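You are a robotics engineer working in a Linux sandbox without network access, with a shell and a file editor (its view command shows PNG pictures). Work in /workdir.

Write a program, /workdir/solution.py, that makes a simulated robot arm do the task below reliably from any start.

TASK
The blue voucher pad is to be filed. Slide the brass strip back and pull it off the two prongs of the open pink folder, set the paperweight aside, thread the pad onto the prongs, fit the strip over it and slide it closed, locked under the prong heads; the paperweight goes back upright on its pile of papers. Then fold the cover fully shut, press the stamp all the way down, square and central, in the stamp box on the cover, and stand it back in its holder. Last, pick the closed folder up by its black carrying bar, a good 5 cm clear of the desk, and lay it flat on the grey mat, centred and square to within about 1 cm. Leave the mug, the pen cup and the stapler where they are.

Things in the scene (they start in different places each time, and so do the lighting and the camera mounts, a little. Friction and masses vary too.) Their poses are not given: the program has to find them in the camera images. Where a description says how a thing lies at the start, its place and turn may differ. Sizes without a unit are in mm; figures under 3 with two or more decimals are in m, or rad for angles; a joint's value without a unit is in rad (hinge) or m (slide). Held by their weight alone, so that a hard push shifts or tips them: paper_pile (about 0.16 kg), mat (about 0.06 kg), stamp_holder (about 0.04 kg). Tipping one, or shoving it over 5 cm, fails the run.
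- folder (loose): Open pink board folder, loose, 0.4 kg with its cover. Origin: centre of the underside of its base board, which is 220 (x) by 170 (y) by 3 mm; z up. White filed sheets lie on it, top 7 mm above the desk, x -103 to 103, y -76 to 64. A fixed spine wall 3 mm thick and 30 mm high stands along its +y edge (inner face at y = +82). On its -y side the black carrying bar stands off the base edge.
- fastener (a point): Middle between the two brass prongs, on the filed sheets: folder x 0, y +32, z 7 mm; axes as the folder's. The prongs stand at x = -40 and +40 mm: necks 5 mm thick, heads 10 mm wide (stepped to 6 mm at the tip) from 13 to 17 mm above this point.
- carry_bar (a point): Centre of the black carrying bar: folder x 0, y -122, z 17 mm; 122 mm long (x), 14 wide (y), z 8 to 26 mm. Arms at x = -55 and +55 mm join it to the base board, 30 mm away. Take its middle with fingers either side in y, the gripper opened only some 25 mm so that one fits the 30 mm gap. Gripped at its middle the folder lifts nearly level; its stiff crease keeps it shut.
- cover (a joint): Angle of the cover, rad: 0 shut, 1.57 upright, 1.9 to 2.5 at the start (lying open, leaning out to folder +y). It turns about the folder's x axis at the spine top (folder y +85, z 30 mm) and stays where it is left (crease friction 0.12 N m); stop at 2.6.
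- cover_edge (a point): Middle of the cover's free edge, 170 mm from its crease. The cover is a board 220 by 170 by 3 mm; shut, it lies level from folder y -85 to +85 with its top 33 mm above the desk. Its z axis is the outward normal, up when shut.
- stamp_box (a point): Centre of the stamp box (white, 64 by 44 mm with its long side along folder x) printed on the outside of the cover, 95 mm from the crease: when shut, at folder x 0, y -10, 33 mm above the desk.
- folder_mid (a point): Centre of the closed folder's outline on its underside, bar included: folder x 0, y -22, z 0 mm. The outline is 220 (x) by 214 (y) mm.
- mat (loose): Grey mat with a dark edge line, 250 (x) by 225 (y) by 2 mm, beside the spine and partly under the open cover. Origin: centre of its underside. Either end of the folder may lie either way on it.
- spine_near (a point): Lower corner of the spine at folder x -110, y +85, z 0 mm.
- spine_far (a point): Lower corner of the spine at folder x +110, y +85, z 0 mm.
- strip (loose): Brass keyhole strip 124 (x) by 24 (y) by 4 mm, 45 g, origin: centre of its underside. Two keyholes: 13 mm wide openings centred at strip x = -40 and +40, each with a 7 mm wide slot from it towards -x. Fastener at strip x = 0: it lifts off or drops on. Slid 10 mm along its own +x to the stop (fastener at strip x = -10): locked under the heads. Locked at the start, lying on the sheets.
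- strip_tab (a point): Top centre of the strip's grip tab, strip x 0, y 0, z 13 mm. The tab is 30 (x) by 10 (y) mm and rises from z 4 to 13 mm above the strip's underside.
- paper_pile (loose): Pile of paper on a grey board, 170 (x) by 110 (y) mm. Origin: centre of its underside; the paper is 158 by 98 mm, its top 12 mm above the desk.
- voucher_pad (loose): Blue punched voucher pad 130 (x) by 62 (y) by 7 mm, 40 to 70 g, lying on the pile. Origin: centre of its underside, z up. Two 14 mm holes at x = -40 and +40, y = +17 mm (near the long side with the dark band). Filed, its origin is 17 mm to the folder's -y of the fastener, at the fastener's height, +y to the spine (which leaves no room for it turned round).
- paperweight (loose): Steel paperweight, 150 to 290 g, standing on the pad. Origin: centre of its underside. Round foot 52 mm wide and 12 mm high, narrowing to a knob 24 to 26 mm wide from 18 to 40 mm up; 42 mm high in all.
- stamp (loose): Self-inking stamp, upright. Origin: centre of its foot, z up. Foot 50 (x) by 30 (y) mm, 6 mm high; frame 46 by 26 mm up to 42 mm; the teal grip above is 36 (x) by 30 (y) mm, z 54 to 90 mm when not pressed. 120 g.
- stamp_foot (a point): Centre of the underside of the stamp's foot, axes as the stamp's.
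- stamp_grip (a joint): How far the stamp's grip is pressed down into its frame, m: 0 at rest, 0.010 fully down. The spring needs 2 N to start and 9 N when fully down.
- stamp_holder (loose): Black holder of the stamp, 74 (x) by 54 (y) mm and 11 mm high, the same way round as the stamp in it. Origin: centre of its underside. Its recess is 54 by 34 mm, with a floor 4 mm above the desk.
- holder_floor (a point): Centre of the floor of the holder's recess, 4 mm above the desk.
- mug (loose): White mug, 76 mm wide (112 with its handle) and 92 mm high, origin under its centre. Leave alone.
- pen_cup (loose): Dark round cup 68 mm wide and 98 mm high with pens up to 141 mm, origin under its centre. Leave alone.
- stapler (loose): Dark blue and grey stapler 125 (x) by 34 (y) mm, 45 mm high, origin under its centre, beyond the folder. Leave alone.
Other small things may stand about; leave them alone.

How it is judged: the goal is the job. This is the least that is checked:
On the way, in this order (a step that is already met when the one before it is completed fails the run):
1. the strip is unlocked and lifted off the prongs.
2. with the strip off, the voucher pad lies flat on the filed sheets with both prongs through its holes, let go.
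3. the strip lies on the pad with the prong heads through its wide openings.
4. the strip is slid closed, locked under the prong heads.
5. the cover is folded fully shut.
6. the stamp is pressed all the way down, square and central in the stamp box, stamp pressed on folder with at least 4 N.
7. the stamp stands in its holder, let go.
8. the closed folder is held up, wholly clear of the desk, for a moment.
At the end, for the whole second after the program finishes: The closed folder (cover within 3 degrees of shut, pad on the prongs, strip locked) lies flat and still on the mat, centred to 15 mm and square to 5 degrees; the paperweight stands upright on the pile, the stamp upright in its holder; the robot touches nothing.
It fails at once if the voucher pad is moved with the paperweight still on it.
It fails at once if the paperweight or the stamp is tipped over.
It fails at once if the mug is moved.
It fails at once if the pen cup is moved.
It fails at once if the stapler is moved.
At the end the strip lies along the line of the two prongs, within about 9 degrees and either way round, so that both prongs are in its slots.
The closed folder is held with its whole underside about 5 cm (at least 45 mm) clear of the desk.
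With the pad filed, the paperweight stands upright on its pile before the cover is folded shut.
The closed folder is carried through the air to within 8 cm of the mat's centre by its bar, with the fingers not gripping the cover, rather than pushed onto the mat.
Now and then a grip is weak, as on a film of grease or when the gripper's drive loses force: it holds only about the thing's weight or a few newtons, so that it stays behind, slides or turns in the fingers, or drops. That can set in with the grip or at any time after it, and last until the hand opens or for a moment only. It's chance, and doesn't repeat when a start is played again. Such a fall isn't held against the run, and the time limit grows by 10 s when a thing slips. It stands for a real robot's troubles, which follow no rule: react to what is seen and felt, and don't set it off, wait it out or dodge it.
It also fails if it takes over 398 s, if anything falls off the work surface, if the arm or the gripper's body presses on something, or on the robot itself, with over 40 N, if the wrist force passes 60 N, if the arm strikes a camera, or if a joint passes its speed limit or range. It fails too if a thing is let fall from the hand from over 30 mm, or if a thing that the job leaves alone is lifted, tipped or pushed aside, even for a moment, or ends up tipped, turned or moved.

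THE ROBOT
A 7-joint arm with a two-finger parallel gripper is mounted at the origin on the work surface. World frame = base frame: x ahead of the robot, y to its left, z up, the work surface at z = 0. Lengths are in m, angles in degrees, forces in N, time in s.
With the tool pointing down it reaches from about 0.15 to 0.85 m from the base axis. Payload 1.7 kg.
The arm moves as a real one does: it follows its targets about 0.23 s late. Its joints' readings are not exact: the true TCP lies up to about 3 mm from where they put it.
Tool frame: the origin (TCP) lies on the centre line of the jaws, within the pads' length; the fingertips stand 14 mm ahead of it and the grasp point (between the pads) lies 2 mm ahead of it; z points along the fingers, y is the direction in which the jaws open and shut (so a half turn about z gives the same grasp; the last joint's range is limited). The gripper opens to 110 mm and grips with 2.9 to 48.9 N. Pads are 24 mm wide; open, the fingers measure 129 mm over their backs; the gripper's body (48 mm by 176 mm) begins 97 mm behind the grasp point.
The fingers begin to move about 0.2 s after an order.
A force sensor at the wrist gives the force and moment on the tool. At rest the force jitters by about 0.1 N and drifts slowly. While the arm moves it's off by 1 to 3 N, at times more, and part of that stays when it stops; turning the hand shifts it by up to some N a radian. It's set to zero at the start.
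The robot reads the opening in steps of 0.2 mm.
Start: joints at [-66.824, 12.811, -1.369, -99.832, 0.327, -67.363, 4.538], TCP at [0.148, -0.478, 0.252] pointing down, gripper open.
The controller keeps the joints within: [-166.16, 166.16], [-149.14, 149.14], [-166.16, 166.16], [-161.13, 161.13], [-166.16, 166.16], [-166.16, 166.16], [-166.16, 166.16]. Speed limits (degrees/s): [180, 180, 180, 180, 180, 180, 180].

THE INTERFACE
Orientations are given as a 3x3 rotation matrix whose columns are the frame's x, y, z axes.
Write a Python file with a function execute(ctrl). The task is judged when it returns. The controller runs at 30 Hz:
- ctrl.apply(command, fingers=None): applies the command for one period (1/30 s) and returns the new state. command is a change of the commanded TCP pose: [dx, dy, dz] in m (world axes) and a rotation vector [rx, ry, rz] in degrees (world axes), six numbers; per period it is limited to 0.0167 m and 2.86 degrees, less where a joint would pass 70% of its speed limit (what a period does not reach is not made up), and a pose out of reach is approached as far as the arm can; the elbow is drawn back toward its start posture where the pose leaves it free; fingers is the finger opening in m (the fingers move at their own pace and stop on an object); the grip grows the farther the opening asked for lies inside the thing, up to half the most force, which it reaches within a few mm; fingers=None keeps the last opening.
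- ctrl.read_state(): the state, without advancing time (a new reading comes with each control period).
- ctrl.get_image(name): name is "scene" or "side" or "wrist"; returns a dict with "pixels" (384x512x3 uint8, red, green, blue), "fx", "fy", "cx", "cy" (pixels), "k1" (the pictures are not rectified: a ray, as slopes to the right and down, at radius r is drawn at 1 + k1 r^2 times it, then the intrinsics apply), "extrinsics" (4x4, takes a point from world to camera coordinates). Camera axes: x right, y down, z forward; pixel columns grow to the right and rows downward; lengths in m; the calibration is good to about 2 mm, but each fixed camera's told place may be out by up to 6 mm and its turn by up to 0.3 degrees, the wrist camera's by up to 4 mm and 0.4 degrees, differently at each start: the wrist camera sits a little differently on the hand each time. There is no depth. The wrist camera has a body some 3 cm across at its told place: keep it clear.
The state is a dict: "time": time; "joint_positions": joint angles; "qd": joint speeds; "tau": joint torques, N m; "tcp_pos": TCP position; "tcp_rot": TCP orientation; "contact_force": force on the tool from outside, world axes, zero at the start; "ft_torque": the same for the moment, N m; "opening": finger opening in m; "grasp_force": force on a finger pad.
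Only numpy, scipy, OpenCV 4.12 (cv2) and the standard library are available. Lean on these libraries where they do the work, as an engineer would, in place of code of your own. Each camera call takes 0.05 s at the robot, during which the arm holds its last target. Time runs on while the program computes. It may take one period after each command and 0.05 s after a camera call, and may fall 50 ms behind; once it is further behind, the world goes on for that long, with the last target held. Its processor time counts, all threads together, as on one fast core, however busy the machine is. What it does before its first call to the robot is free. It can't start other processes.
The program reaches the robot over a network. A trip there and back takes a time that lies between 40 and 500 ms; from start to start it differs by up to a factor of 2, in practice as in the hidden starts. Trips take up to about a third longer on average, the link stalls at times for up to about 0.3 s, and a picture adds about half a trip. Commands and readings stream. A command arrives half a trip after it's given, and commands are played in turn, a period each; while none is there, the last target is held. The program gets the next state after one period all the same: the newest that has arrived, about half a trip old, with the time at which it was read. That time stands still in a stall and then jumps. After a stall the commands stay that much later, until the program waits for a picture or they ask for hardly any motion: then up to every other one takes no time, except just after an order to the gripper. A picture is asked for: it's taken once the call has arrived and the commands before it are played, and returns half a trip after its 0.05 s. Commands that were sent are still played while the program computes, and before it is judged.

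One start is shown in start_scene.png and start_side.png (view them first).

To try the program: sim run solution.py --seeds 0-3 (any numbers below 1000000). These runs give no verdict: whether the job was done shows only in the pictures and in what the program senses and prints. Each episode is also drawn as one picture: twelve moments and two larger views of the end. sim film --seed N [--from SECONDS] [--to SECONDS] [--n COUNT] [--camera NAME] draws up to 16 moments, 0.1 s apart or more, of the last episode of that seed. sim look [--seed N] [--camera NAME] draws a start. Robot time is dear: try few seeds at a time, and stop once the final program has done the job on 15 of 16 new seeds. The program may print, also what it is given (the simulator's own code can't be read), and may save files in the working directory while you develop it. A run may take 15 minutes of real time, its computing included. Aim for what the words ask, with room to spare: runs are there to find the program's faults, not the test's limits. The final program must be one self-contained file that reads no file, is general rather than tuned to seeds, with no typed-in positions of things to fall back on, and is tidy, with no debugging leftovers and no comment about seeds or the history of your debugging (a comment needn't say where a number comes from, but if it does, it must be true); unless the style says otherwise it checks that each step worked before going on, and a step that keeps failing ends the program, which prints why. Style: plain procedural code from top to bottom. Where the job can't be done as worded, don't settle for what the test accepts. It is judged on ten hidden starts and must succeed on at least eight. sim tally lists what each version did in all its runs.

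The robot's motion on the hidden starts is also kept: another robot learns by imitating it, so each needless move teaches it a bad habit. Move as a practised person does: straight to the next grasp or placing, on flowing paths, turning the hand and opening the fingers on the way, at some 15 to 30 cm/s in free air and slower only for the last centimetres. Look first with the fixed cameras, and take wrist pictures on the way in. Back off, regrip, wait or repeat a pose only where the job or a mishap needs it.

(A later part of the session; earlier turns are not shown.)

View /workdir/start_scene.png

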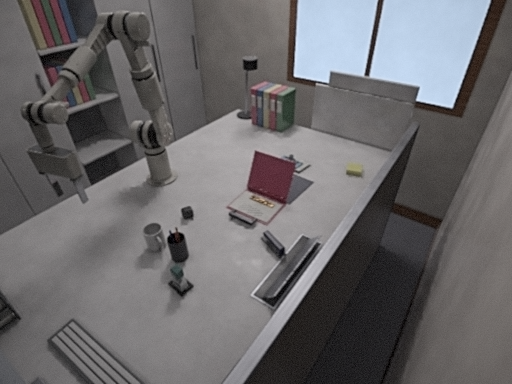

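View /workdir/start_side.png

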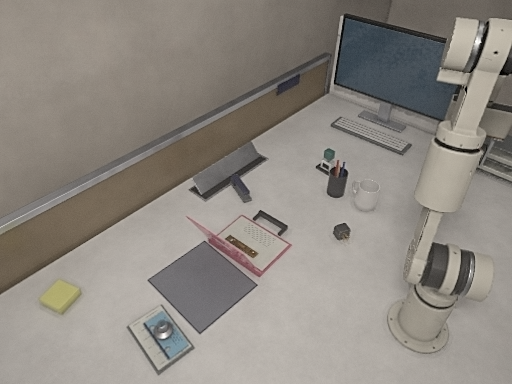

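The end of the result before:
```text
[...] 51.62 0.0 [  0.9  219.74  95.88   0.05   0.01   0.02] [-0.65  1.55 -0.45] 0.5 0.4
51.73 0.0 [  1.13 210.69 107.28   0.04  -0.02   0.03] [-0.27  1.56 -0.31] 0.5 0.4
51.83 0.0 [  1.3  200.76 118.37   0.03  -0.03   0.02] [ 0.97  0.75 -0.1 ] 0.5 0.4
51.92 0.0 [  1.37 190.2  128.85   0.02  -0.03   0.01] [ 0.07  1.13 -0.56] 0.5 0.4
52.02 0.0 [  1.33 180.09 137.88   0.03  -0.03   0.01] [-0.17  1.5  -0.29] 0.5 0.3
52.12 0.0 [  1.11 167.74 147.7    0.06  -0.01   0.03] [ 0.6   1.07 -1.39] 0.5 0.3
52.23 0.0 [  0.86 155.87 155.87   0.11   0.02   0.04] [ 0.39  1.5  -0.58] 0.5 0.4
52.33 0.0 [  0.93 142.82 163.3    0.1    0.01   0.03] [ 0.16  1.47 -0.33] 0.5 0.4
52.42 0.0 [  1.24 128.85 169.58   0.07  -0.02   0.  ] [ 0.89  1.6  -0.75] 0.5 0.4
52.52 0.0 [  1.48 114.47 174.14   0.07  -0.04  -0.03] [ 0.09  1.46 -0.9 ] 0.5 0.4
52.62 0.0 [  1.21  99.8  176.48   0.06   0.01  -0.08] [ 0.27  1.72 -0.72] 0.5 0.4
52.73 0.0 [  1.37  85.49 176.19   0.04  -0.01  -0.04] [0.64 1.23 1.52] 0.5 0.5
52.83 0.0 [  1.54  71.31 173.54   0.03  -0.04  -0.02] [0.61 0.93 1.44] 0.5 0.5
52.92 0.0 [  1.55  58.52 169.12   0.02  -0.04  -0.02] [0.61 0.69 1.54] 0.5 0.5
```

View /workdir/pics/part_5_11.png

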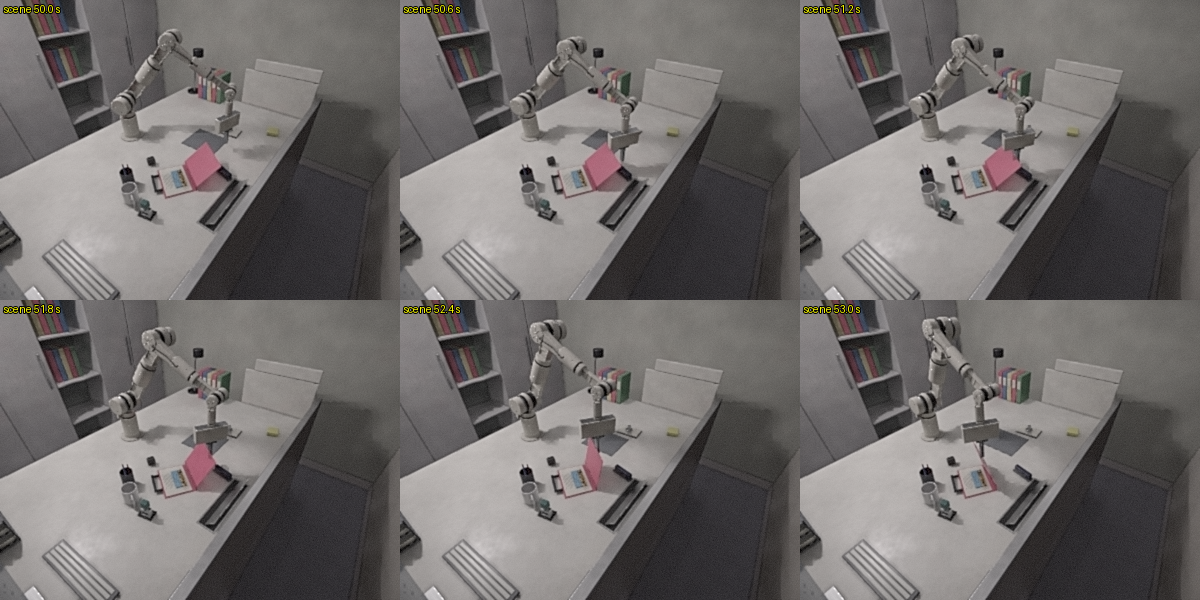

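```bash
cd /workdir; python3 - <<'E'
from ed import *
R("CARRY_HEIGHT = 76\n","ABOVE_STAPLER = 72\n")
R("ABOVE_PENS = 160\n","ABOVE_PENS = 160                            # heights in mm that clear what stands on the desk\n")
between("def thing(","def locate_weight",'''def thing(name, pattern, edges, grasp, width, opening):
    """Something to be picked up; grasp is the hand's pose in its frame."""
    return SimpleNamespace(name=name, pattern=pattern, edges=edges, grasp=grasp, width=width,
                           opening=opening, pose=None, lost=False)


def match(view, pattern, edges, guess, radius, turn, spread):
    """Search for a thing near guess and fit its edges."""
    rough, _ = search(view, pattern, guess, radius, turn, 2)
    return fit(view, edges, fit(view, edges, rough, FLAT, (6, 4))[0], spread, (4, 2, 2))


def locate(view, item, radius=20, turn=10, spread=FLAT, other_heights=()):
    """Bring an item's pose up to date; if it fits badly it may lie tilted or at one of other_heights."""
    best, share = match(view, item.pattern, item.edges, item.pose, radius, turn, spread)
    if share < 0.7:
        for z in other_heights:
            found, other = match(view, item.pattern, item.edges, at_height(item.pose, z), radius, turn, LOOSE)
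            if other > share + 0.1:
                best, share = found, other
    print("      locate", item.name, round(share, 2))  # DEBUG
    if share < 0.45:
        item.lost = True
        raise Mishap(f"the {item.name} is not to be seen where expected")
    item.pose = best
    return best


def track(view, item):
    """Like locate, for a thing that lies level and has most likely not moved."""
    found, share = fit(view, item.edges, item.pose, (5, 5, 0, 3, 0, 0), (6, 3, 2))
    print("      track", item.name, round(share, 2))  # DEBUG
    if share < 0.75:
        return locate(view, item, 35)
    item.pose = found
    return found


''')
R("def locate_weight(view, guess, radius):","def locate_weight(view, weight, height, radius):")
R('''    rgb = cv2.GaussianBlur(view["rgb"], (0, 0), 1.2)''','''    guess = at_height(weight.pose, height)
    rgb = cv2.GaussianBlur(view["rgb"], (0, 0), 1.2)''')
between("    if share < 0.4:\n        raise Mishap(\"the paperweight","def measure_held(",'''    print("      weight", round(share, 2))  # DEBUG
    if share < 0.4:
        weight.lost = True
        raise Mishap("the paperweight is not to be seen where expected")
    weight.pose = found


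''')
between("def measure_held_stamp","def measure_held_folder",'''def measure_held_stamp(view, stamp):
    """The stamp's pose in the hand. Hanging below the fingers it stays upright, but it may sink."""
    expected = view["hand"] @ inv(stamp.grasp)
    sinks = np.arange(0.0, 50)
    near_edge = np.array([[(-17.2, y, 88 - sink) for y in range(-8, 9, 2)] for sink in sinks])
    teal = colour(sample(view["rgb"], project(view, transform(expected, near_edge * MM))), "teal").mean(1)
    sunk = sinks[np.argmax(teal > 0.5)]
    print("   held stamp", sunk, teal[:6].round(2))  # DEBUG
    return inv(stamp.grasp) @ pose(z=-sunk - 1.5 if sunk > 1 else 0)


''')
R('''        item.pose = at_height(level(measured_hand(arm) @ inv(item.grasp)), numbers(item.pose)[2])
        item.lost = True
''','''        below = beneath(measured_hand(arm), item)
        if np.hypot(*relative(item.pose, below)[:2]) > 15:
            item.pose, item.lost = below, True
''')
R('''def command(arm''','''def beneath(hand, item):
    """Where the item would stand if it were put straight down at the height it came from."""
    return at_height(level(hand) @ inv(level(item.grasp)), numbers(item.pose)[2])


def command(arm''')
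between("def grip(arm","def look(arm",'''def grip(arm, item):
    """Go down from above the item, close the fingers and check the grip."""
    # If the item lies tilted, the fingers must reach down to its lower side.
    sides = [numbers(item.pose @ item.grasp @ pose(y=side * item.width / 2))[2] for side in (-1, 1)]
    goal = at_height(level(item.pose) @ item.grasp, min(sides))
    feel(arm, (raised(goal, 22), BRISK), (raised(goal, 5), 2 * SLOW), (goal, SLOW / 2), limit=8, within=2.5)
    widths = []
    for _ in range(2 * RATE):
        command(arm, arm.hand, item.width - SQUEEZE)
        widths.append(opening(arm))
        if len(widths) > 8 and widths[-1] < item.width + 3 and np.ptp(widths[-3:]) < 0.3 < arm.state["grasp_force"]:
            break
    print("   grip", item.name, round(opening(arm), 1), round(arm.state["grasp_force"], 1), round(upward_force(arm), 1))  # DEBUG
    if abs(opening(arm) - item.width) > 2 or arm.state["grasp_force"] < 10:
        release(arm, item)
        raise Mishap(f"no firm grip on the {item.name}")
    arm.holding = item


def release(arm, item):
    arm.holding = None
    wait(arm, 0.25, item.opening)


def set_down(arm, item, place, *way, slow_from=8):
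    """Carry the item by way to place, lower it until it rests there and let go."""
    goal = place @ item.grasp
    gap = feel(arm, *way, (raised(goal, slow_from), BRISK / 2), (raised(goal, 3), SLOW / 2), (goal, CREEP), limit=7)
    if gap > 3:  # it may only have touched with one end
        feel(arm, (goal, CREEP), limit=5)
    item.pose = place
    release(arm, item)


def put_down_here(arm):
    item, arm.holding = arm.holding, None
    set_down(arm, item, beneath(arm.hand, item), slow_from=min(20, numbers(arm.hand @ inv(item.grasp))[2] / 4))


''')
R('''        view = prepare(arm.ctrl.get_image("wrist"))
        arm.state =''','''        wait(arm, 0.27)  # the arm lags its commands, and motion blurs the picture
        view = prepare(arm.ctrl.get_image("wrist"))
        arm.state =''')
between("def look_for(","# ------",'''def look_for(arm, item, height, *way):
    """A wrist picture from above the item's grasp; one that is lost is first sought from higher up."""
    if item.lost:
        above = at_height(level(item.pose @ item.grasp), max(ABOVE_PENS, numbers(arm.hand)[2]))
        view = look_from(arm, above, (at_height(arm.hand, numbers(above)[2] - 10), BRISK), fingers=item.opening)
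        if item.pattern is None:
            locate_weight(view, item, numbers(item.pose)[2], 110)
        else:
            item.pose, score = search(view, item.pattern, level(item.pose), 140, 80, 3)
            if score < 0.15:
                raise Mishap(f"the {item.name} is nowhere to be seen")
        item.lost, way = False, ()
    return look_from(arm, raised(level(item.pose @ item.grasp), height), *way, fingers=item.opening)


''')
R("def find_cover_angle(views, folder):","def find_cover_angle(views, folder, angles):")
R("max(range(100, 151, 2), key=score)","max(angles, key=score)")
R("find_cover_angle(views, folder)\n","find_cover_angle(views, folder, range(109, 144, 2))\n")
R("distance_to_rectangle(job.mat, spot","distance_to_rectangle(job.mat.pose, spot")
R("job.pile @ spot for","job.pile.pose @ spot for")
R("job.side, job.mat, job.pile = side","job.side, job.mat.pose, job.pile.pose = side")
R("job.pad.pose, job.pile, mat","job.pad.pose, job.pile.pose, mat")
R("[(-190, cover_edge(job.cover)[0] + 80), (-200, 25)]","[(-200, cover_edge(job.cover)[0] + 80), (-205, 25)]")
R("def round_cover(job, place, height):","def round_cover(job, place):")
R("pose(cx, cy, height)","pose(cx, cy, ABOVE_STAPLER)")
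import ed
i=ed.s.index("def pick_up_strip")
ed.s=ed.s[:i]+'''def pick_up_strip(arm, job, *way):
    """Grip the strip by its tab. Returns whether it is on the prongs."""
    strip, folder = job.strip, job.folder
    view = look_for(arm, strip, 50, *way)
    if job.desk is None:
        job.desk = numbers(locate(view, folder, 35, 8, LYING))[2]
        strip.pose = folder.pose @ STRIP_OPEN @ pose(10)
    track(view, folder)
    locate(view, strip, 15, 8, other_heights=job.desk + np.array([7, 14, 22]))
    seat = raised(STRIP_OPEN, 7 if job.pad_filed else 0)
    x, y, z, yaw = relative(folder.pose @ seat, strip.pose)[:4]
    print("   folder", numbers(folder.pose).round(2), "strip", relative(folder.pose, strip.pose).round(2))  # DEBUG
    threaded = -5 < x < 13 and abs(y) < 4 and z < 4 and abs(yaw) < 6
    if threaded:
        strip.pose = folder.pose @ seat @ pose(x)
    grip(arm, strip)
    return threaded


def park_strip(arm, job):
    """Lay the strip on the front of the filed sheets, beside the pad's place."""
    parked = job.folder.pose @ raised(STRIP_PARKED, 0.4)
    height = job.desk + PRONG_TOP + 18
    set_down(arm, job.strip, parked, (at_height(arm.hand, height), BRISK / 2), (at_height(parked, height - 8), BRISK))


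def take_off_strip(arm, job):
    strip = job.strip
    way = [(job.folder.pose @ pose(0, -30, ABOVE_PENS), FAST)] if job.desk is None else []
    if pick_up_strip(arm, job, *way):
        unlocked = raised(STRIP_OPEN, 0.4) @ strip.grasp
        move(arm, (job.folder.pose @ unlocked, SLOW / 2))
        view = look(arm)
        slid = numbers(measure_held(view, strip))[0]
        if abs(slid) > 4:
            raise Mishap("the strip has not slid back with the fingers")
        goal = track(view, job.folder) @ unlocked @ pose(-slid)
        if feel(arm, (goal, SLOW / 2), (raised(goal, 19), SLOW * 0.7), limit=3, within=12):
            raise Mishap("the strip did not come free of the prongs")
    park_strip(arm, job)


def weight_support(job):
    """Height of what the paperweight stands on."""
    weight, desk = job.weight.pose, numbers(job.pile.pose)[2]
    if not job.pad_filed and distance_to_rectangle(job.pad.pose, weight, (-65, 65), (-31, 31)) == 0:
        return desk + 19
    return desk + (12 if distance_to_rectangle(job.pile.pose, weight, (-79, 79), (-49, 49)) == 0 else 0)


def carry_weight(arm, job, place):
    """Stand the paperweight at place. It is kept low, but clear even if it sinks in the fingers."""
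    weight = job.weight
    place = pose(*numbers(place)[:3], numbers(weight.pose)[3])
    grip(arm, weight)
    top = max(numbers(weight.pose)[2], numbers(place)[2]) + numbers(weight.grasp)[2] + 32
    set_down(arm, weight, place, (at_height(arm.hand, top), BRISK / 1.5), (at_height(place, top - 6), BRISK), slow_from=18)


def set_weight_aside(arm, job):
    weight, pad, pile = job.weight, job.pad, job.pile
    view = look_for(arm, weight, 55, *over_cover(arm, job, weight.pose))
    if job.spot is None:
        rough = numbers(pile.pose)
        locate(view, pile, 25, 8, LYING)
        # The side camera is off by about as much at the mat as at the pile beside it.
        job.mat.pose = pose(*(numbers(pile.pose) - rough)[:3]) @ job.mat.pose
        pad.pose = at_height(pad.pose, numbers(pile.pose)[2] + 12)
        weight.pose = locate(view, pad, 25, 15)
        locate_weight(view, weight, weight_support(job), 50)
        job.spot = find_free_spot(job)
    else:
        locate_weight(view, weight, weight_support(job), 20)
    print("   pile", numbers(pile.pose).round(2), "weight", relative(pad.pose, weight.pose).round(1), "spot", relative(pile.pose, job.spot).round())  # DEBUG
    carry_weight(arm, job, job.spot)


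def pad_is_filed(job):
    x, y, z, yaw, pitch, roll = relative(job.folder.pose @ PAD_FILED, job.pad.pose)
    print("   filed", np.round([x, y, z, yaw, pitch, roll], 2))  # DEBUG
    return max(abs(x), abs(y)) < 5.5 and z < 4 and max(abs(yaw), abs(pitch), abs(roll)) < 7


def file_pad(arm, job):
    pad, folder = job.pad, job.folder
    heights = job.desk + np.array([0, 7, 12, 19])
    locate(look_for(arm, pad, 55, (raised(arm.hand, 35), BRISK)), pad, spread=LYING, other_heights=heights)
    print("   pad", numbers(pad.pose).round(2))  # DEBUG
    if not pad_is_filed(job):
        grip(arm, pad)
        way = round_cover(job, pad.pose)
        hover = folder.pose @ at_height(PAD_FILED, PRONG_TOP + 9) @ pad.grasp
        if relative(hover, arm.hand)[0] < -60 or way:
            way.append((at_height(hover @ pose(-55), ABOVE_STAPLER - 8), FAST))
        move(arm, (at_height(arm.hand, ABOVE_STAPLER - 8 if way else 50), BRISK), *way, (hover, BRISK))
        view = look(arm)
        try:
            held = measure_held(view, pad)
        except Mishap:
            above = at_height(job.pile.pose, ABOVE_STAPLER)
            set_down(arm, pad, raised(job.pile.pose, 13), (at_height(hover, ABOVE_STAPLER), BRISK),
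                     *round_cover(job, above)[::-1], (above, FAST), slow_from=25)
            raise
        track(hide(view, box(view["hand"] @ held, (-68, 68), (-34, 34), (0, 7))), folder)
        pad.pose = folder.pose @ PAD_FILED
        goal = raised(pad.pose, 0.9) @ inv(held)
        gap = feel(arm, (raised(goal, 20), SLOW), (raised(goal, 12), CREEP), (raised(goal, 3), 2 * CREEP), (goal, CREEP), within=1)
        print("   folder", numbers(folder.pose).round(2), "gap", gap)  # DEBUG
        release(arm, pad)

        view = look_for(arm, job.strip, 50, (raised(arm.hand, 30), BRISK))
        track(view, folder)
        locate(view, pad, spread=LOOSE, other_heights=heights)
        if not pad_is_filed(job):
            raise Mishap("the pad does not lie flat with both prongs through it")
    job.pad_filed = True


def lock_strip(arm, job):
    strip, folder = job.strip, job.folder
    seat = raised(STRIP_OPEN, 7.4)
    if pick_up_strip(arm, job, *([] if arm.view else [(raised(arm.hand, 25), BRISK)])):
        held = inv(strip.grasp)
    else:
        hover = folder.pose @ at_height(seat, PRONG_TOP + 9) @ strip.grasp
        move(arm, (at_height(arm.hand, numbers(hover)[2] + 3), BRISK / 1.5), (hover, BRISK))
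        view = look(arm)
        try:
            held = measure_held(view, strip)
            goal = track(view, folder) @ seat @ inv(held)
            gap = feel(arm, (raised(goal, 12), SLOW), (goal, CREEP), within=1)
            print("   gap", gap)  # DEBUG
            if gap > 1.8:
                raise Mishap("the strip did not go down over the prong heads")
        except Mishap:
            if arm.holding:
                park_strip(arm, job)
            raise
    strip.pose = folder.pose @ seat @ pose(10.5)
    move(arm, (at_height(strip.pose @ inv(held), numbers(arm.hand)[2]), SLOW / 2))
    wait(arm, 0.15)
    release(arm, strip)

    view = look_for(arm, strip, 50)
    x, y, z, yaw = relative(track(view, folder) @ seat, locate(view, strip, other_heights=[job.desk + 22]))[:4]
    print("   locked", np.round([x, y, z, yaw], 2))  # DEBUG
    if abs(x - 10) > 1.5 or abs(y) > 2.5 or z > 4 or abs(yaw) > 3:
        raise Mishap("the strip is not locked under the prong heads")


def put_weight_back(arm, job):
    weight = job.weight
    locate_weight(look_for(arm, weight, 55, *over_cover(arm, job, weight.pose)), weight, weight_support(job), 20)
    print("   weight", relative(job.spot, weight.pose).round(1))  # DEBUG
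    carry_weight(arm, job, raised(job.pile.pose, 12))
    locate_weight(look_for(arm, weight, 50), weight, weight_support(job), 20)
    print("   weight", relative(job.pile.pose, weight.pose).round(1))  # DEBUG


def shut_cover(arm, job):
    """Sweep the cover over with the closed fingers, from behind its free edge, until it stops."""
    folder = job.folder

    def pushing(angle):
        # The fingers slide outwards on the rising cover and inwards on the falling one, so that
        # their friction helps it along instead of dragging the folder over the desk.
        if angle > 90:
            y, z = cover_edge(angle) - [0, 20 + 0.65 * (angle - 90)]
        else:
            y, z = numbers(cover_frame(angle) @ pose(0, -120 - angle / 3, 3))[1:3]
        return folder.pose @ pose(0, y + 9, z)

    again = job.cover is None
    if again:
        views = [prepare(arm.ctrl.get_image(name)) for name in ("scene", "side")]
        job.cover = find_cover_angle(views, folder.pose, range(6, 144, 3))
    start = pushing(job.cover) @ (pose(0, 35, -15) if job.cover > 90 else pose(z=30))
    start = at_height(start, max(numbers(start)[2], ABOVE_STAPLER))
    way = [(at_height(T, 240), FAST) for T in (arm.hand, start)] if again and job.cover > 90 else []
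    sweep = [(pushing(angle), BRISK) for angle in range(job.cover - 10, 6, -5)]
    move(arm, *way, (start, FAST), (pushing(job.cover - 4), BRISK / 2), *sweep, (pushing(1.5), SLOW),
         (pushing(-0.3), CREEP), fingers=0)
    wait(arm, 0.2)

    job.cover, folder.pattern, folder.edges = None, SHUT_FOLDER_PATTERN, SHUT_FOLDER_EDGES
    view = look_from(arm, folder.pose @ pose(0, -55, ABOVE_PENS - 10), (raised(arm.hand, 15), BRISK),
                     fingers=job.stamp.opening)
    before = folder.pose  # DEBUG
    locate(view, folder, 35)
    ajar, _ = fit(view, folder.edges, folder.pose, (3, 3, 0, 2, 0, 5), (4, 2), cover_frame(0))
    print("   shut", relative(before, folder.pose).round(2), relative(folder.pose, ajar)[5])  # DEBUG
    if relative(folder.pose, ajar)[5] < -2:
        raise Mishap("the cover is not fully shut")
    folder.lost = False


def find_stamp_in_holder(arm, job):
    above = at_height(job.holder, ABOVE_PENS)
    view = look_from(arm, at_height(job.holder, 130), (at_height(arm.hand @ pose(0, -25), ABOVE_PENS + 5), FAST),
                     (above, FAST), fingers=job.stamp.opening)
    rough, score = search(view, STAMP_PATTERN, at_height(job.holder, job.desk + 4), 45, 0, 2)
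    around = hide(view, box(rough, (-21, 21), (-18, 18), (50, 90)))
    holder, _ = search(around, HOLDER_PATTERN, raised(rough, -4), 4, 60, 2)
    top, _ = fit(view, STAMP_EDGES, pose(*numbers(rough)[:3], numbers(holder)[3]), FLAT)
    holder, share = fit(around, HOLDER_EDGES, pose(*numbers(top)[:2], *numbers(holder)[2:4]), (1, 1, 0, 3, 0, 0), (3, 2, 2))
    print("   holder", numbers(holder).round(2), relative(holder, top).round(2), round(share, 2), score, relative(holder, job.holder).round())  # DEBUG
    if score < 0.2 or share < 0.45:
        raise Mishap("the stamp and its holder are not to be seen where expected")
    job.holder, job.stamp.pose = holder, raised(holder, 4)


def pick_up_stamp(arm, job):
    stamp = job.stamp
    if stamp.pose is None:
        find_stamp_in_holder(arm, job)
    else:
        view = look_for(arm, stamp, 75)
        if np.hypot(*relative(job.holder, stamp.pose)[:2]) < 10:
            stamp.pose = at_height(stamp.pose, job.desk + 4)
        else:
            on_cover = distance_to_rectangle(job.folder.pose, stamp.pose, (-110, 110), (-85, 85)) == 0
            stamp.pose = at_height(stamp.pose, job.desk + (33 if on_cover else 0))
        locate(view, stamp, 25, 20)
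    grip(arm, stamp)


def bring_stamp(arm, job, place):
    """Take the stamp over the mug and the pens to above place; returns the hand's pose to stand it there."""
    stamp, box_pose = job.stamp, job.folder.pose @ STAMP_BOX
    way = [(raised(arm.hand, 10), SLOW)]
    if np.hypot(*relative(place, arm.hand)[:2]) > 60:
        for end, other in ((arm.hand, place), (place, arm.hand)):
            over = at_height(end, ABOVE_PENS + numbers(stamp.grasp)[2])
            if np.hypot(*relative(box_pose, end)[:2]) < 20:  # nothing stands on the cover: rise and fall on a slant
                towards = relative(end, other)[:2]
                over = over @ pose(*(55 * towards / np.hypot(*towards)))
            way.append((over, FAST))
    view = look_from(arm, raised(place, 50) @ stamp.grasp, *way)
    return place @ inv(measure_held_stamp(view, stamp))


def press_stamp(arm, job):
    pick_up_stamp(arm, job)
    place = job.folder.pose @ STAMP_BOX
    goal = bring_stamp(arm, job, place)
    rest = upward_force(arm)
    # The spring takes 9 N at most, so 12 N means that the grip has reached its stop.
    if not feel(arm, (raised(goal, 10), BRISK), (raised(goal, 2), SLOW), (raised(goal, -9), 2 * CREEP),
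                (raised(goal, -12), CREEP / 2), limit=12):
        feel(arm, (raised(goal, -15), CREEP / 3), limit=rest + 12 - upward_force(arm))
    force = max(arm.forces) - rest
    print("   press", -relative(goal, arm.hand)[2], force)  # DEBUG
    job.stamp.pose = place
    if force < 11:
        release(arm, job.stamp)
        raise Mishap("the stamp did not go all the way down")
    wait(arm, 0.15)


def return_stamp(arm, job):
    stamp = job.stamp
    if not arm.holding:
        pick_up_stamp(arm, job)
    place = raised(job.holder, 4)
    goal = bring_stamp(arm, job, place)
    gap = feel(arm, (raised(goal, 18), BRISK), (raised(goal, 10), SLOW), (raised(goal, -0.3), 1.5 * CREEP), limit=5, within=1)
    stamp.pose = place
    release(arm, stamp)
    locate(look_from(arm, at_height(arm.hand, ABOVE_PENS), (raised(arm.hand, 20), BRISK)), stamp, turn=4)
    print("   stamp", gap, relative(place, stamp.pose).round(2))  # DEBUG
    if gap > 3 or np.hypot(*relative(place, stamp.pose)[:2]) > 3.5:
        raise Mishap("the stamp does not stand in its holder")


def grasp_clear_of_pens(job):
    """The grasp on the bar, leaning along it just enough to keep the gripper's body off the pens."""
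    def grasp(pitch):
        return pose(0, -122, 4 + abs(pitch) / 10, pitch=pitch)

    def clearance(pitch):
        hand = job.folder.pose @ grasp(pitch)
        axis = transform(inv(hand) @ job.cup, np.array([(0, 0, z * MM) for z in range(90, 142, 10)])) / MM
        outside = axis - np.clip(axis, (-24, -88, 109), (24, 88, 200))
        return np.linalg.norm(outside[:, :2], axis=1).min() - 34

    pitch = max((0, 12, -12, 24, -24), key=lambda p: min(clearance(p), 10))
    print("   cup", relative(job.folder.pose @ BAR, job.cup).round(), pitch, clearance(0))  # DEBUG
    return grasp(pitch)


def carry_folder(arm, job):
    folder, mat = job.folder, job.mat
    far = np.hypot(*relative(folder.pose @ BAR, arm.hand)[:2]) > 40
    way = [(at_height(folder.pose @ BAR, ABOVE_PENS), FAST)] if far else []
    locate(look_for(arm, folder, 90, *way), folder, spread=LYING)
    print("   folder", numbers(folder.pose).round(2))  # DEBUG
    folder.grasp = grasp_clear_of_pens(job)
    grip(arm, folder)

    # The grip has little to spare against the folder's leverage, so the lift gathers speed gently.
    move(arm, *[(raised(arm.hand, z), speed) for z, speed in ((4, SLOW / 2), (14, SLOW), (34, 2 * SLOW), (80, BRISK))])
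    held = measure_held_folder(look(arm), folder)
    place = raised(mat.pose, 2.5) @ inv(FOLDER_MIDDLE)
    goal = place @ inv(held)
    gap = feel(arm, *[(at_height(T, job.desk + 78) @ inv(held), 200) for T in (level(arm.hand @ held), place)],
               (raised(goal, 20), BRISK / 1.5), (raised(goal, 4), SLOW), (goal, CREEP), limit=11, within=1)
    if gap > 10:
        raise Mishap("the folder met something on its way down")
    folder.pose = place
    release(arm, folder)

    view = look_for(arm, folder, 100, (raised(arm.hand, 30), BRISK))
    locate(view, folder, 35, spread=LYING)
    track(hide(view, box(folder.pose, (-113, 113), (-88, 88), (0, 33)), box(folder.pose, (-63, 63), (-131, -85), (8, 26))), mat)
    x, y, _, yaw = relative(mat.pose, folder.pose @ FOLDER_MIDDLE)[:4]
    print(f"the folder lies {np.hypot(x, y):.1f} mm and {abs(yaw):.1f} degrees off the mat's centre and square")
    if np.hypot(x, y) > 9 or abs(yaw) > 3:
        raise Mishap("the folder is not centred on the mat")


def run_step(step, arm, job):
    name = step.__name__.replace("_", " ")
    for _ in range(TRIES):
        try:
            step(arm, job)
            print(f"{arm.state['time']:5.1f} s  {name}: done")
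            return
        except Mishap as mishap:
            print(f"{arm.state['time']:5.1f} s  {name}: {mishap}")
        if arm.holding:
            put_down_here(arm)
        arm.view = None
    raise GiveUp(f"the step '{name}' failed {TRIES} times")


def execute(ctrl):
    arm = SimpleNamespace(ctrl=ctrl, state=ctrl.read_state(), forces=[0.0], holding=None, view=None)
    arm.hand = measured_hand(arm)
    job = SimpleNamespace(
        strip=thing("strip", STRIP_PATTERN, STRIP_EDGES, pose(z=5.3), width=10, opening=22),
        weight=thing("paperweight", None, WEIGHT_EDGES, pose(z=21), width=25, opening=62),
        pad=thing("pad", PAD_PATTERN, PAD_EDGES, pose(z=1.6), width=62, opening=76),
        stamp=thing("stamp", STAMP_PATTERN, STAMP_EDGES, pose(z=44), width=30, opening=48),
        folder=thing("folder", OPEN_FOLDER_PATTERN, SHEETS_EDGES, pose(0, -122, 4), width=14, opening=26),
        pile=thing("pile", PILE_PATTERN, PILE_EDGES),
        mat=thing("mat", MAT_PATTERN, MAT_EDGES),
        desk=None,  # the desk's height by the arm's readings, once the wrist camera has measured it
        spot=None,  # where the paperweight waits
        pad_filed=False)
    try:
        calibrate_wrist_camera(arm)
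        for step in (survey, take_off_strip, set_weight_aside, file_pad, lock_strip, put_weight_back,
                     shut_cover, press_stamp, return_stamp, carry_folder):
            run_step(step, arm, job)
    except GiveUp as reason:
        print("stopped:", reason)
'''
R('''def thing(name, pattern, edges, grasp, width, opening):
    """Something to be picked up; grasp is the hand's pose in its frame."""''','''def thing(name, pattern, edges, grasp=None, width=None, opening=None):
    """Something to be found; if it is to be picked up, grasp is the hand's pose in its frame."""''')
R("def measure_held_folder(view, folder, tilt):","def measure_held_folder(view, folder):")
R("inv(folder.grasp @ tilt)","inv(folder.grasp)")
done()
E
cat >> mkdev.py <<'E'
E
python3 mkdev.py; time sim run dev.py --seeds 11; sim run dev.py --seeds 5-7; sim tally | tail -2
```

```text
seed 11: ran (95.6 s, 1.32 s of it while the program computed)
  peaks (forces smoothed over 0.04 s; joint_speed as a share of its limit): {'wrist_N': 12.18, 'joint_speed': 0.4}
  printed:
       survey [[546.0, -155.0, -35.0], [539.0, 460.0, 12.0], [537.0, 451.0, 5.0], [470.0, 247.0, 2.0], [590.0, -405.0, 0.0], [365.0, -325.0, 0.0]] 143 0.64 0.32 0.87
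      0.0 s  survey: done
          locate folder 0.98
          track folder 0.98
          locate strip 0.61
       folder [ 548.55 -153.02    0.5   -33.87    0.      0.  ] strip [ 9.47 32.77  7.   -0.99  0.    0.  ]
       grip strip 9.8 24.5 0.4
       held strip [ 0.54 -0.27  0.   -0.12  0.    0.  ] 0.69 [ 0.29 -0.45 -1.32 -0.28  0.83 -0.  ]
          track folder 0.97
     11.2 s  take off strip: done
          locate pile 0.96
          locate pad 0.67
          weight 0.63
       pile [535.36 449.32  -0.41   5.31   0.     0.  ] weight [-11.8   1.2   7.    0.    0.    0. ] spot [-60. 110.   0.   0.   0.   0.]
       grip paperweight 24.6 24.1 -0.1
     20.6 s  set weight aside: done
          locate pad 0.7
       pad [534.32 457.9   12.19  12.11   0.     0.  ]
       filed [-352.06  484.18    4.69   45.96    0.      0.  ]
       grip pad 61.8 24.5 0.5
       held pad [-0.49 -0.27  0.   -0.07  0.    0.  ] 0.82 [-0.71 -0.32  0.51 -0.03  1.25  0.  ]
          track folder 0.95
       folder [ 548.47 -152.79    0.5   -33.82    0.      0.  ] gap 0.0
          track folder 0.95
          locate pad 0.81
       filed [ 0.13 -0.12 -0.36 -0.02 -0.17 -1.2 ]
     31.8 s  file pad: done
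          track folder 0.95
          locate strip 0.69
       folder [ 547.43 -152.94    0.5   -33.8     0.      0.  ] strip [  1.07 -51.16   7.67  -0.62  -2.04   5.45]
       grip strip 9.8 24.4 2.3
       held strip [ 0.35 -0.07  0.    0.23  0.    0.  ] 0.79 [ 0.29 -0.18 -1.85  0.14 -0.63 -0.  ]
          track folder 0.93
       gap 0.0
          track folder 0.92
          locate strip 0.68
       locked [ 9.84  0.1   0.   -0.91]
     39.6 s  lock strip: done
          weight 0.67
       weight [ 0.4 -0.4  0.   6.7  0.   0. ]
       grip paperweight 24.6 24.1 -0.4
          weight 0.74
       weight [-0.4 -0.6 12.   6.7  0.   0. ]
     50.1 s  put weight back: done
          locate folder 0.79
       shut [-1.04 -6.98  0.    0.09  0.    0.  ] -0.4753160183578664
     57.4 s  shut cover: done
       holder [ 587.61 -404.83    0.5    12.09    0.      0.  ] [ 0.32 -0.16  4.   -1.41  0.    0.  ] 0.89 0.80066675 [  2.  -1.  -1. -12.   0.   0.]
       grip stamp 29.9 24.4 0.8
       held stamp 2.0 [0.01 0.38 0.94 0.99 1.   1.  ]
       press 15.0 10.186936882542152
     69.4 s  press stamp: the stamp did not go all the way down
          locate stamp 0.8
       grip stamp 29.9 24.4 0.8
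       held stamp 1.0 [0.03 0.51 0.98 1.   1.   1.  ]
       press 10.033392173541127 12.522110967447167
     76.3 s  press stamp: done
       held stamp 22.0 [0.   0.21 0.37 0.37 0.38 0.37]
          locate stamp 0.52
       stamp 0.0 [ 0.19 -0.09  0.   -5.26  0.    0.  ]
     82.3 s  return stamp: done
          locate folder 0.84
       folder [ 544.47 -158.85    0.77  -33.72    0.      0.  ]
       cup [ -57. -116.  -18.   34.    0.    0.] 12 9.185796120120003
       grip folder 13.9 24.4 4.2
       hanging [-0.96 -0.32  0.24 -0.46 -0.46 -1.79] 0.91
          locate folder 0.8
          track mat 0.93
    the folder lies 3.1 mm and 0.2 degrees off the mat's centre and square
     94.0 s  carry folder: done
    KEY 476660
seed 11 drawn, picture: /workdir/pics/film_26_11.png
1 run
seed 5: ran (85.21 s, 1.04 s of it while the program computed)
  peaks (forces smoothed over 0.04 s; joint_speed as a share of its limit): {'wrist_N': 11.27, 'joint_speed': 0.25}
  printed:
       survey [[551.0, -48.0, 0.0], [460.0, 484.0, -2.0], [460.0, 479.0, -3.0], [536.0, 247.0, -1.0], [580.0, -375.0, 0.0], [325.0, -375.0, 0.0]] 109 0.65 0.51 0.9
      0.0 s  survey: done
          locate folder 1.0
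          track folder 1.0
          locate strip 0.75
       folder [553.58 -49.04   0.69   1.07   0.     0.  ] strip [ 9.82 31.73  7.    0.21  0.    0.  ]
       grip strip 9.8 24.4 0.5
       held strip [-0.05  0.15  0.   -0.07  0.    0.  ] 0.82 [-0.02  0.22  0.62 -0.11  0.01  0.  ]
          track folder 1.0
     11.4 s  take off strip: done
          locate pile 0.91
          locate pad 0.82
          weight 0.69
       pile [461.87 477.02  -0.68  -2.76   0.     0.  ] weight [-9.  4.  7. -0.  0.  0.] spot [135. -50.   0.  -0.   0.   0.]
       grip paperweight 24.6 24.1 -0.1
     21.0 s  set weight aside: done
          locate pad 0.84
       pad [461.11 481.57  10.62  -2.02   0.     0.  ]
       filed [-82.28 517.06   2.93  -3.12   0.     0.  ]
       grip pad 61.8 25.4 5.5
       held pad [-0.29 -0.43  0.   -0.16  0.    0.  ] 0.88 [-0.35 -0.44  0.28 -0.2   0.45  0.  ]
          track folder 0.99
       folder [553.3  -48.99   0.69   1.17   0.     0.  ] gap 0.0
          track folder 0.95
          locate pad 0.9
       filed [-0.13  0.06 -0.89 -0.05 -0.76 -0.19]
     32.3 s  file pad: done
          track folder 0.95
          locate strip 0.86
       folder [552.68 -49.43   0.69   1.15   0.     0.  ] strip [ -0.13 -51.26   7.4   -0.07   0.     0.  ]
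       grip strip 9.8 24.5 1.7
       held strip [ 0.47  0.19  0.   -0.12  0.    0.  ] 0.99 [ 0.35  0.18 -0.45 -0.24  0.83  0.  ]
          track folder 0.98
       gap 0.0
          track folder 0.98
          locate strip 0.89
       locked [10.43 -0.15 -0.    0.03]
     40.2 s  lock strip: done
          weight 0.63
       weight [ 0.3 -0.2  0.   0.7  0.   0. ]
       grip paperweight 24.6 24.0 0.4
          weight 0.65
       weight [ 0.  -0.4 12.   0.7  0.   0. ]
     49.9 s  put weight back: done
          locate folder 0.85
       shut [-0.76 -3.6   0.   -0.23  0.    0.  ] 0.29371285764372784
     56.3 s  shut cover: done
       holder [ 581.55 -380.12    0.69   16.19    0.      0.  ] [-0.48 -0.26  4.   -2.08  0.    0.  ] 0.96 0.82228684 [ -0.   5.  -1. -16.   0.   0.]
       grip stamp 29.9 24.4 0.5
       held stamp 1.0 [0.2  0.89 1.   1.   1.   1.  ]
       press 10.415062505604853 12.078993956776978
     66.1 s  press stamp: done
       held stamp 1.0 [0.13 0.62 0.96 0.98 0.99 1.  ]
          locate stamp 0.8
       stamp 0.0 [-0.39 -0.73  0.   -1.21  0.    0.  ]
     72.4 s  return stamp: done
          locate folder 0.89
       folder [552.76 -53.06   0.25   0.84   0.     0.  ]
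       cup [-232. -197.  -17.   -1.    0.    0.] 0 201.02949351832643
       grip folder 13.9 24.4 0.9
       hanging [-0.   -0.06 -0.18 -0.19 -0.53 -1.57] 0.93
          locate folder 0.9
          track mat 0.97
    the folder lies 2.0 mm and 0.3 degrees off the mat's centre and square
     83.7 s  carry folder: done
    KEY 509349
seed 6: ran (96.1 s, 1.21 s of it while the program computed)
  peaks (forces smoothed over 0.04 s; joint_speed as a share of its limit): {'wrist_N': 28.77, 'joint_speed': 0.29}
  printed:
       survey [[551.0, -155.0, 16.0], [502.0, 392.0, 8.0], [509.0, 393.0, 3.0], [526.0, 184.0, 0.0], [520.0, -415.0, 0.0], [405.0, -305.0, 0.0]] 111 0.59 0.47 1.0
      0.0 s  survey: done
          locate folder 1.0
          track folder 1.0
          locate strip 0.61
       folder [ 551.39 -159.57    0.59   15.33    0.      0.  ] strip [ 8.95 31.03  1.97 -0.35  2.98  5.08]
       grip strip 9.8 24.4 0.3
       held strip [ 1.11  0.16  0.   -0.01  0.    0.  ] 0.74 [ 1.5   0.38  3.88 -0.01 -0.83  0.  ]
          track folder 1.0
     12.2 s  take off strip: done
          locate pile 0.96
          locate pad 0.73
          weight 0.67
       pile [509.02 389.64  -0.81   3.07   0.     0.  ] weight [11.3  0.3  7.  -0.   0.   0. ] spot [  0. 110.   0.  -0.   0.   0.]
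       grip paperweight 24.6 24.0 -0.3
     20.0 s  set weight aside: the paperweight slipped from the fingers
          weight 0.62
       pile [509.02 389.64  -0.81   3.07   0.     0.  ] weight [10.9  1.9  7.  -0.   0.   0. ] spot [  0. 110.   0.  -0.   0.   0.]
       grip paperweight 24.6 24.0 0.4
     27.2 s  set weight aside: done
          locate pad 0.78
       pad [501.63 387.51  11.62   8.72   0.     0.  ]
       filed [ 96.84 525.41   4.03  -6.63   0.     0.  ]
       grip pad 61.8 24.8 0.7
       held pad [-0.   -0.44  0.   -0.    0.    0.  ] 0.89 [-0.04 -0.44  0.3  -0.    0.25  0.  ]
          track folder 1.0
       folder [ 551.04 -159.43    0.59   15.4     0.      0.  ] gap 0.0
          track folder 0.87
          locate pad 0.84
       filed [-0.23  0.2  -1.34 -0.18 -0.56  0.19]
     39.4 s  file pad: done
          track folder 0.87
          locate strip 0.83
       folder [ 550.29 -160.04    0.59   15.38    0.      0.  ] strip [  1.18 -51.84   0.17   0.08   3.75  10.61]
       grip strip 9.8 28.1 12.2
       held strip [ 1.22 -0.04 -0.    0.09  0.    0.  ] 0.96 [ 0.94 -0.2  -0.66  0.11  1.88  0.  ]
          track folder 0.99
       gap 0.0
          track folder 0.99
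          locate strip 0.79
       locked [10.16 -0.16  0.   -0.6 ]
     47.8 s  lock strip: done
          weight 0.72
       weight [ 0.1 -0.4  0.   5.7  0.   0. ]
       grip paperweight 24.7 24.0 0.0
          weight 0.71
       weight [ 0.4 -0.3 12.   5.7  0.   0. ]
     58.5 s  put weight back: done
          locate folder 0.77
       shut [-1.34 -2.02  0.    0.03  0.    0.  ] 0.3048055793308408
     65.0 s  shut cover: done
       holder [ 514.19 -411.57    0.59  -12.03    0.      0.  ] [-0.39  0.72  4.    0.29  0.    0.  ] 0.93 0.8310614 [ 6. -2. -1. 12.  0.  0.]
       grip stamp 29.9 24.4 -0.7
       held stamp 1.0 [0.22 0.73 0.94 0.97 0.98 0.99]
       press 10.763494375216315 13.37905425846944
     76.2 s  press stamp: done
       held stamp 2.0 [0.13 0.42 0.52 0.56 0.57 0.56]
          locate stamp 0.64
       stamp 0.0 [-1.04 -0.36  0.   -1.94  0.    0.  ]
     82.6 s  return stamp: done
          locate folder 0.9
       folder [ 552.59 -164.04    0.11   15.69    0.      0.  ]
       cup [-180.   26.  -17.  -16.    0.    0.] 0 122.2052386548178
       grip folder 13.9 24.4 0.4
       hanging [ 0.85 -0.16  0.73 -0.07  0.26 -2.13] 0.83
          locate folder 0.94
          track mat 0.97
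    the folder lies 2.5 mm and 0.6 degrees off the mat's centre and square
     94.5 s  carry folder: done
    KEY 503549
seed 7: ran (82.95 s, 1.02 s of it while the program computed)
  peaks (forces smoothed over 0.04 s; joint_speed as a share of its limit): {'wrist_N': 9.44, 'joint_speed': 0.29}
  printed:
       survey [[562.0, -112.0, -11.0], [451.0, 507.0, 12.0], [446.0, 503.0, 14.0], [534.0, 258.0, -2.0], [525.0, -420.0, 0.0], [640.0, -360.0, 0.0]] 135 0.59 0.3 0.8
      0.0 s  survey: done
          locate folder 0.99
          track folder 0.99
          locate strip 0.55
       folder [ 568.28 -121.16    0.97   -7.83    0.      0.  ] strip [10.18 31.68  7.    0.97  0.    0.  ]
       grip strip 9.8 24.4 0.6
       held strip [0.03 0.34 0.   0.22 0.   0.  ] 0.73 [-0.29  0.3  -0.66  0.19  2.22  0.  ]
          track folder 0.98
     11.9 s  take off strip: done
          locate pile 1.0
          locate pad 0.68
          weight 0.67
       pile [448.63 498.65  -0.17  14.61   0.     0.  ] weight [-14.6   1.6   7.    0.    0.    0. ] spot [-135.  -50.    0.   -0.    0.    0.]
       grip paperweight 24.6 24.1 0.2
     21.9 s  set weight aside: done
          locate pad 0.76
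       pad [454.36 503.5   11.05  10.76   0.     0.  ]
       filed [-197.72  588.16    3.09   18.57    0.      0.  ]
       grip pad 61.8 25.0 4.6
       held pad [-0.25 -0.31  0.   -0.07  0.    0.  ] 0.95 [-0.23 -0.31  0.48 -0.06  0.    0.  ]
          track folder 0.97
       folder [ 568.   -121.05    0.97   -7.81    0.      0.  ] gap 0.0
          track folder 0.87
          locate pad 0.91
       filed [-0.33  0.26 -1.95 -0.13 -0.56  0.69]
     33.7 s  file pad: done
          track folder 0.9
          locate strip 0.7
       folder [ 567.11 -121.5     0.97   -7.81    0.      0.  ] strip [  0.8  -50.93   7.4   -0.08   0.     0.  ]
       grip strip 9.8 24.5 1.9
       held strip [-0.25  0.13 -0.    0.02  0.    0.  ] 0.98 [-0.46 -0.08 -2.96 -0.03 -0.07  0.  ]
          track folder 0.99
       gap 0.0
          track folder 1.0
          locate strip 0.68
       locked [ 5.78 -0.01  0.   -0.09]
     41.8 s  lock strip: the strip is not locked under the prong heads
          track folder 0.99
          locate strip 0.66
       folder [ 572.79 -121.9     0.97   -8.14    0.      0.  ] strip [ 5.78 31.97 14.4   0.01  0.    0.  ]
       grip strip 9.8 24.5 0.4
          track folder 1.0
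          locate strip 0.71
       locked [ 9.76 -0.51  0.   -0.17]
     47.6 s  lock strip: done
          weight 0.64
       weight [-0.2 -0.5  0.  -3.9  0.   0. ]
       grip paperweight 24.6 24.2 -0.2
          weight 0.65
       weight [ 0.1 -0.  12.  -3.9  0.   0. ]
     57.9 s  put weight back: done
          locate folder 0.77
       shut [-0.92 -5.13  0.   -0.03  0.    0.  ] 0.4803086793729055
     65.1 s  shut cover: done
       holder [ 527.15 -426.38    0.97   10.93    0.      0.  ] [-0.96 -0.49  4.    6.66  0.    0.  ] 0.33 0.8326512 [ -1.   7.  -1. -11.   0.   0.]
     67.3 s  press stamp: the stamp and its holder are not to be seen where expected
       holder [ 527.17 -429.61    0.97   10.71    0.      0.  ] [-0.2   1.1   4.    4.63  0.    0.  ] 0.36 0.8383558 [ -0.  10.  -1. -11.   0.   0.]
     68.6 s  press stamp: the stamp and its holder are not to be seen where expected
       holder [ 526.28 -427.99    0.97    7.82    0.      0.  ] [ 0.38 -0.62  4.    7.25  0.    0.  ] 0.35 0.83622456 [-0.  8. -1. -8.  0.  0.]
     70.0 s  press stamp: the stamp and its holder are not to be seen where expected
       holder [ 526.04 -428.5     0.97   17.25    0.      0.  ] [0.63 1.37 4.   1.11 0.   0.  ] 0.94 0.8398487 [  2.   8.  -1. -17.   0.   0.]
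       grip stamp 29.9 24.4 0.2
       held stamp 3.0 [0.   0.   0.2  0.78 1.   1.  ]
       press 15.0 9.931317098776688
     81.4 s  press stamp: the stamp did not go all the way down
    stopped: the step 'press stamp' failed 4 times
    KEY 504641
seed 5 drawn, picture: /workdir/pics/film_29_5.png
seed 6 drawn, picture: /workdir/pics/film_29_6.png
seed 7 drawn, picture: /workdir/pics/film_29_7.png
3 run
version 8, dev.py: 4 runs, on seeds 5-7,11; peak wrist force 29 N, highest fall 8 mm, largest shift of a thing to be left alone 0 mm
The program as it stands hasn't run.

real	1m11.540s
user	0m0.011s
sys	0m0.011s
```

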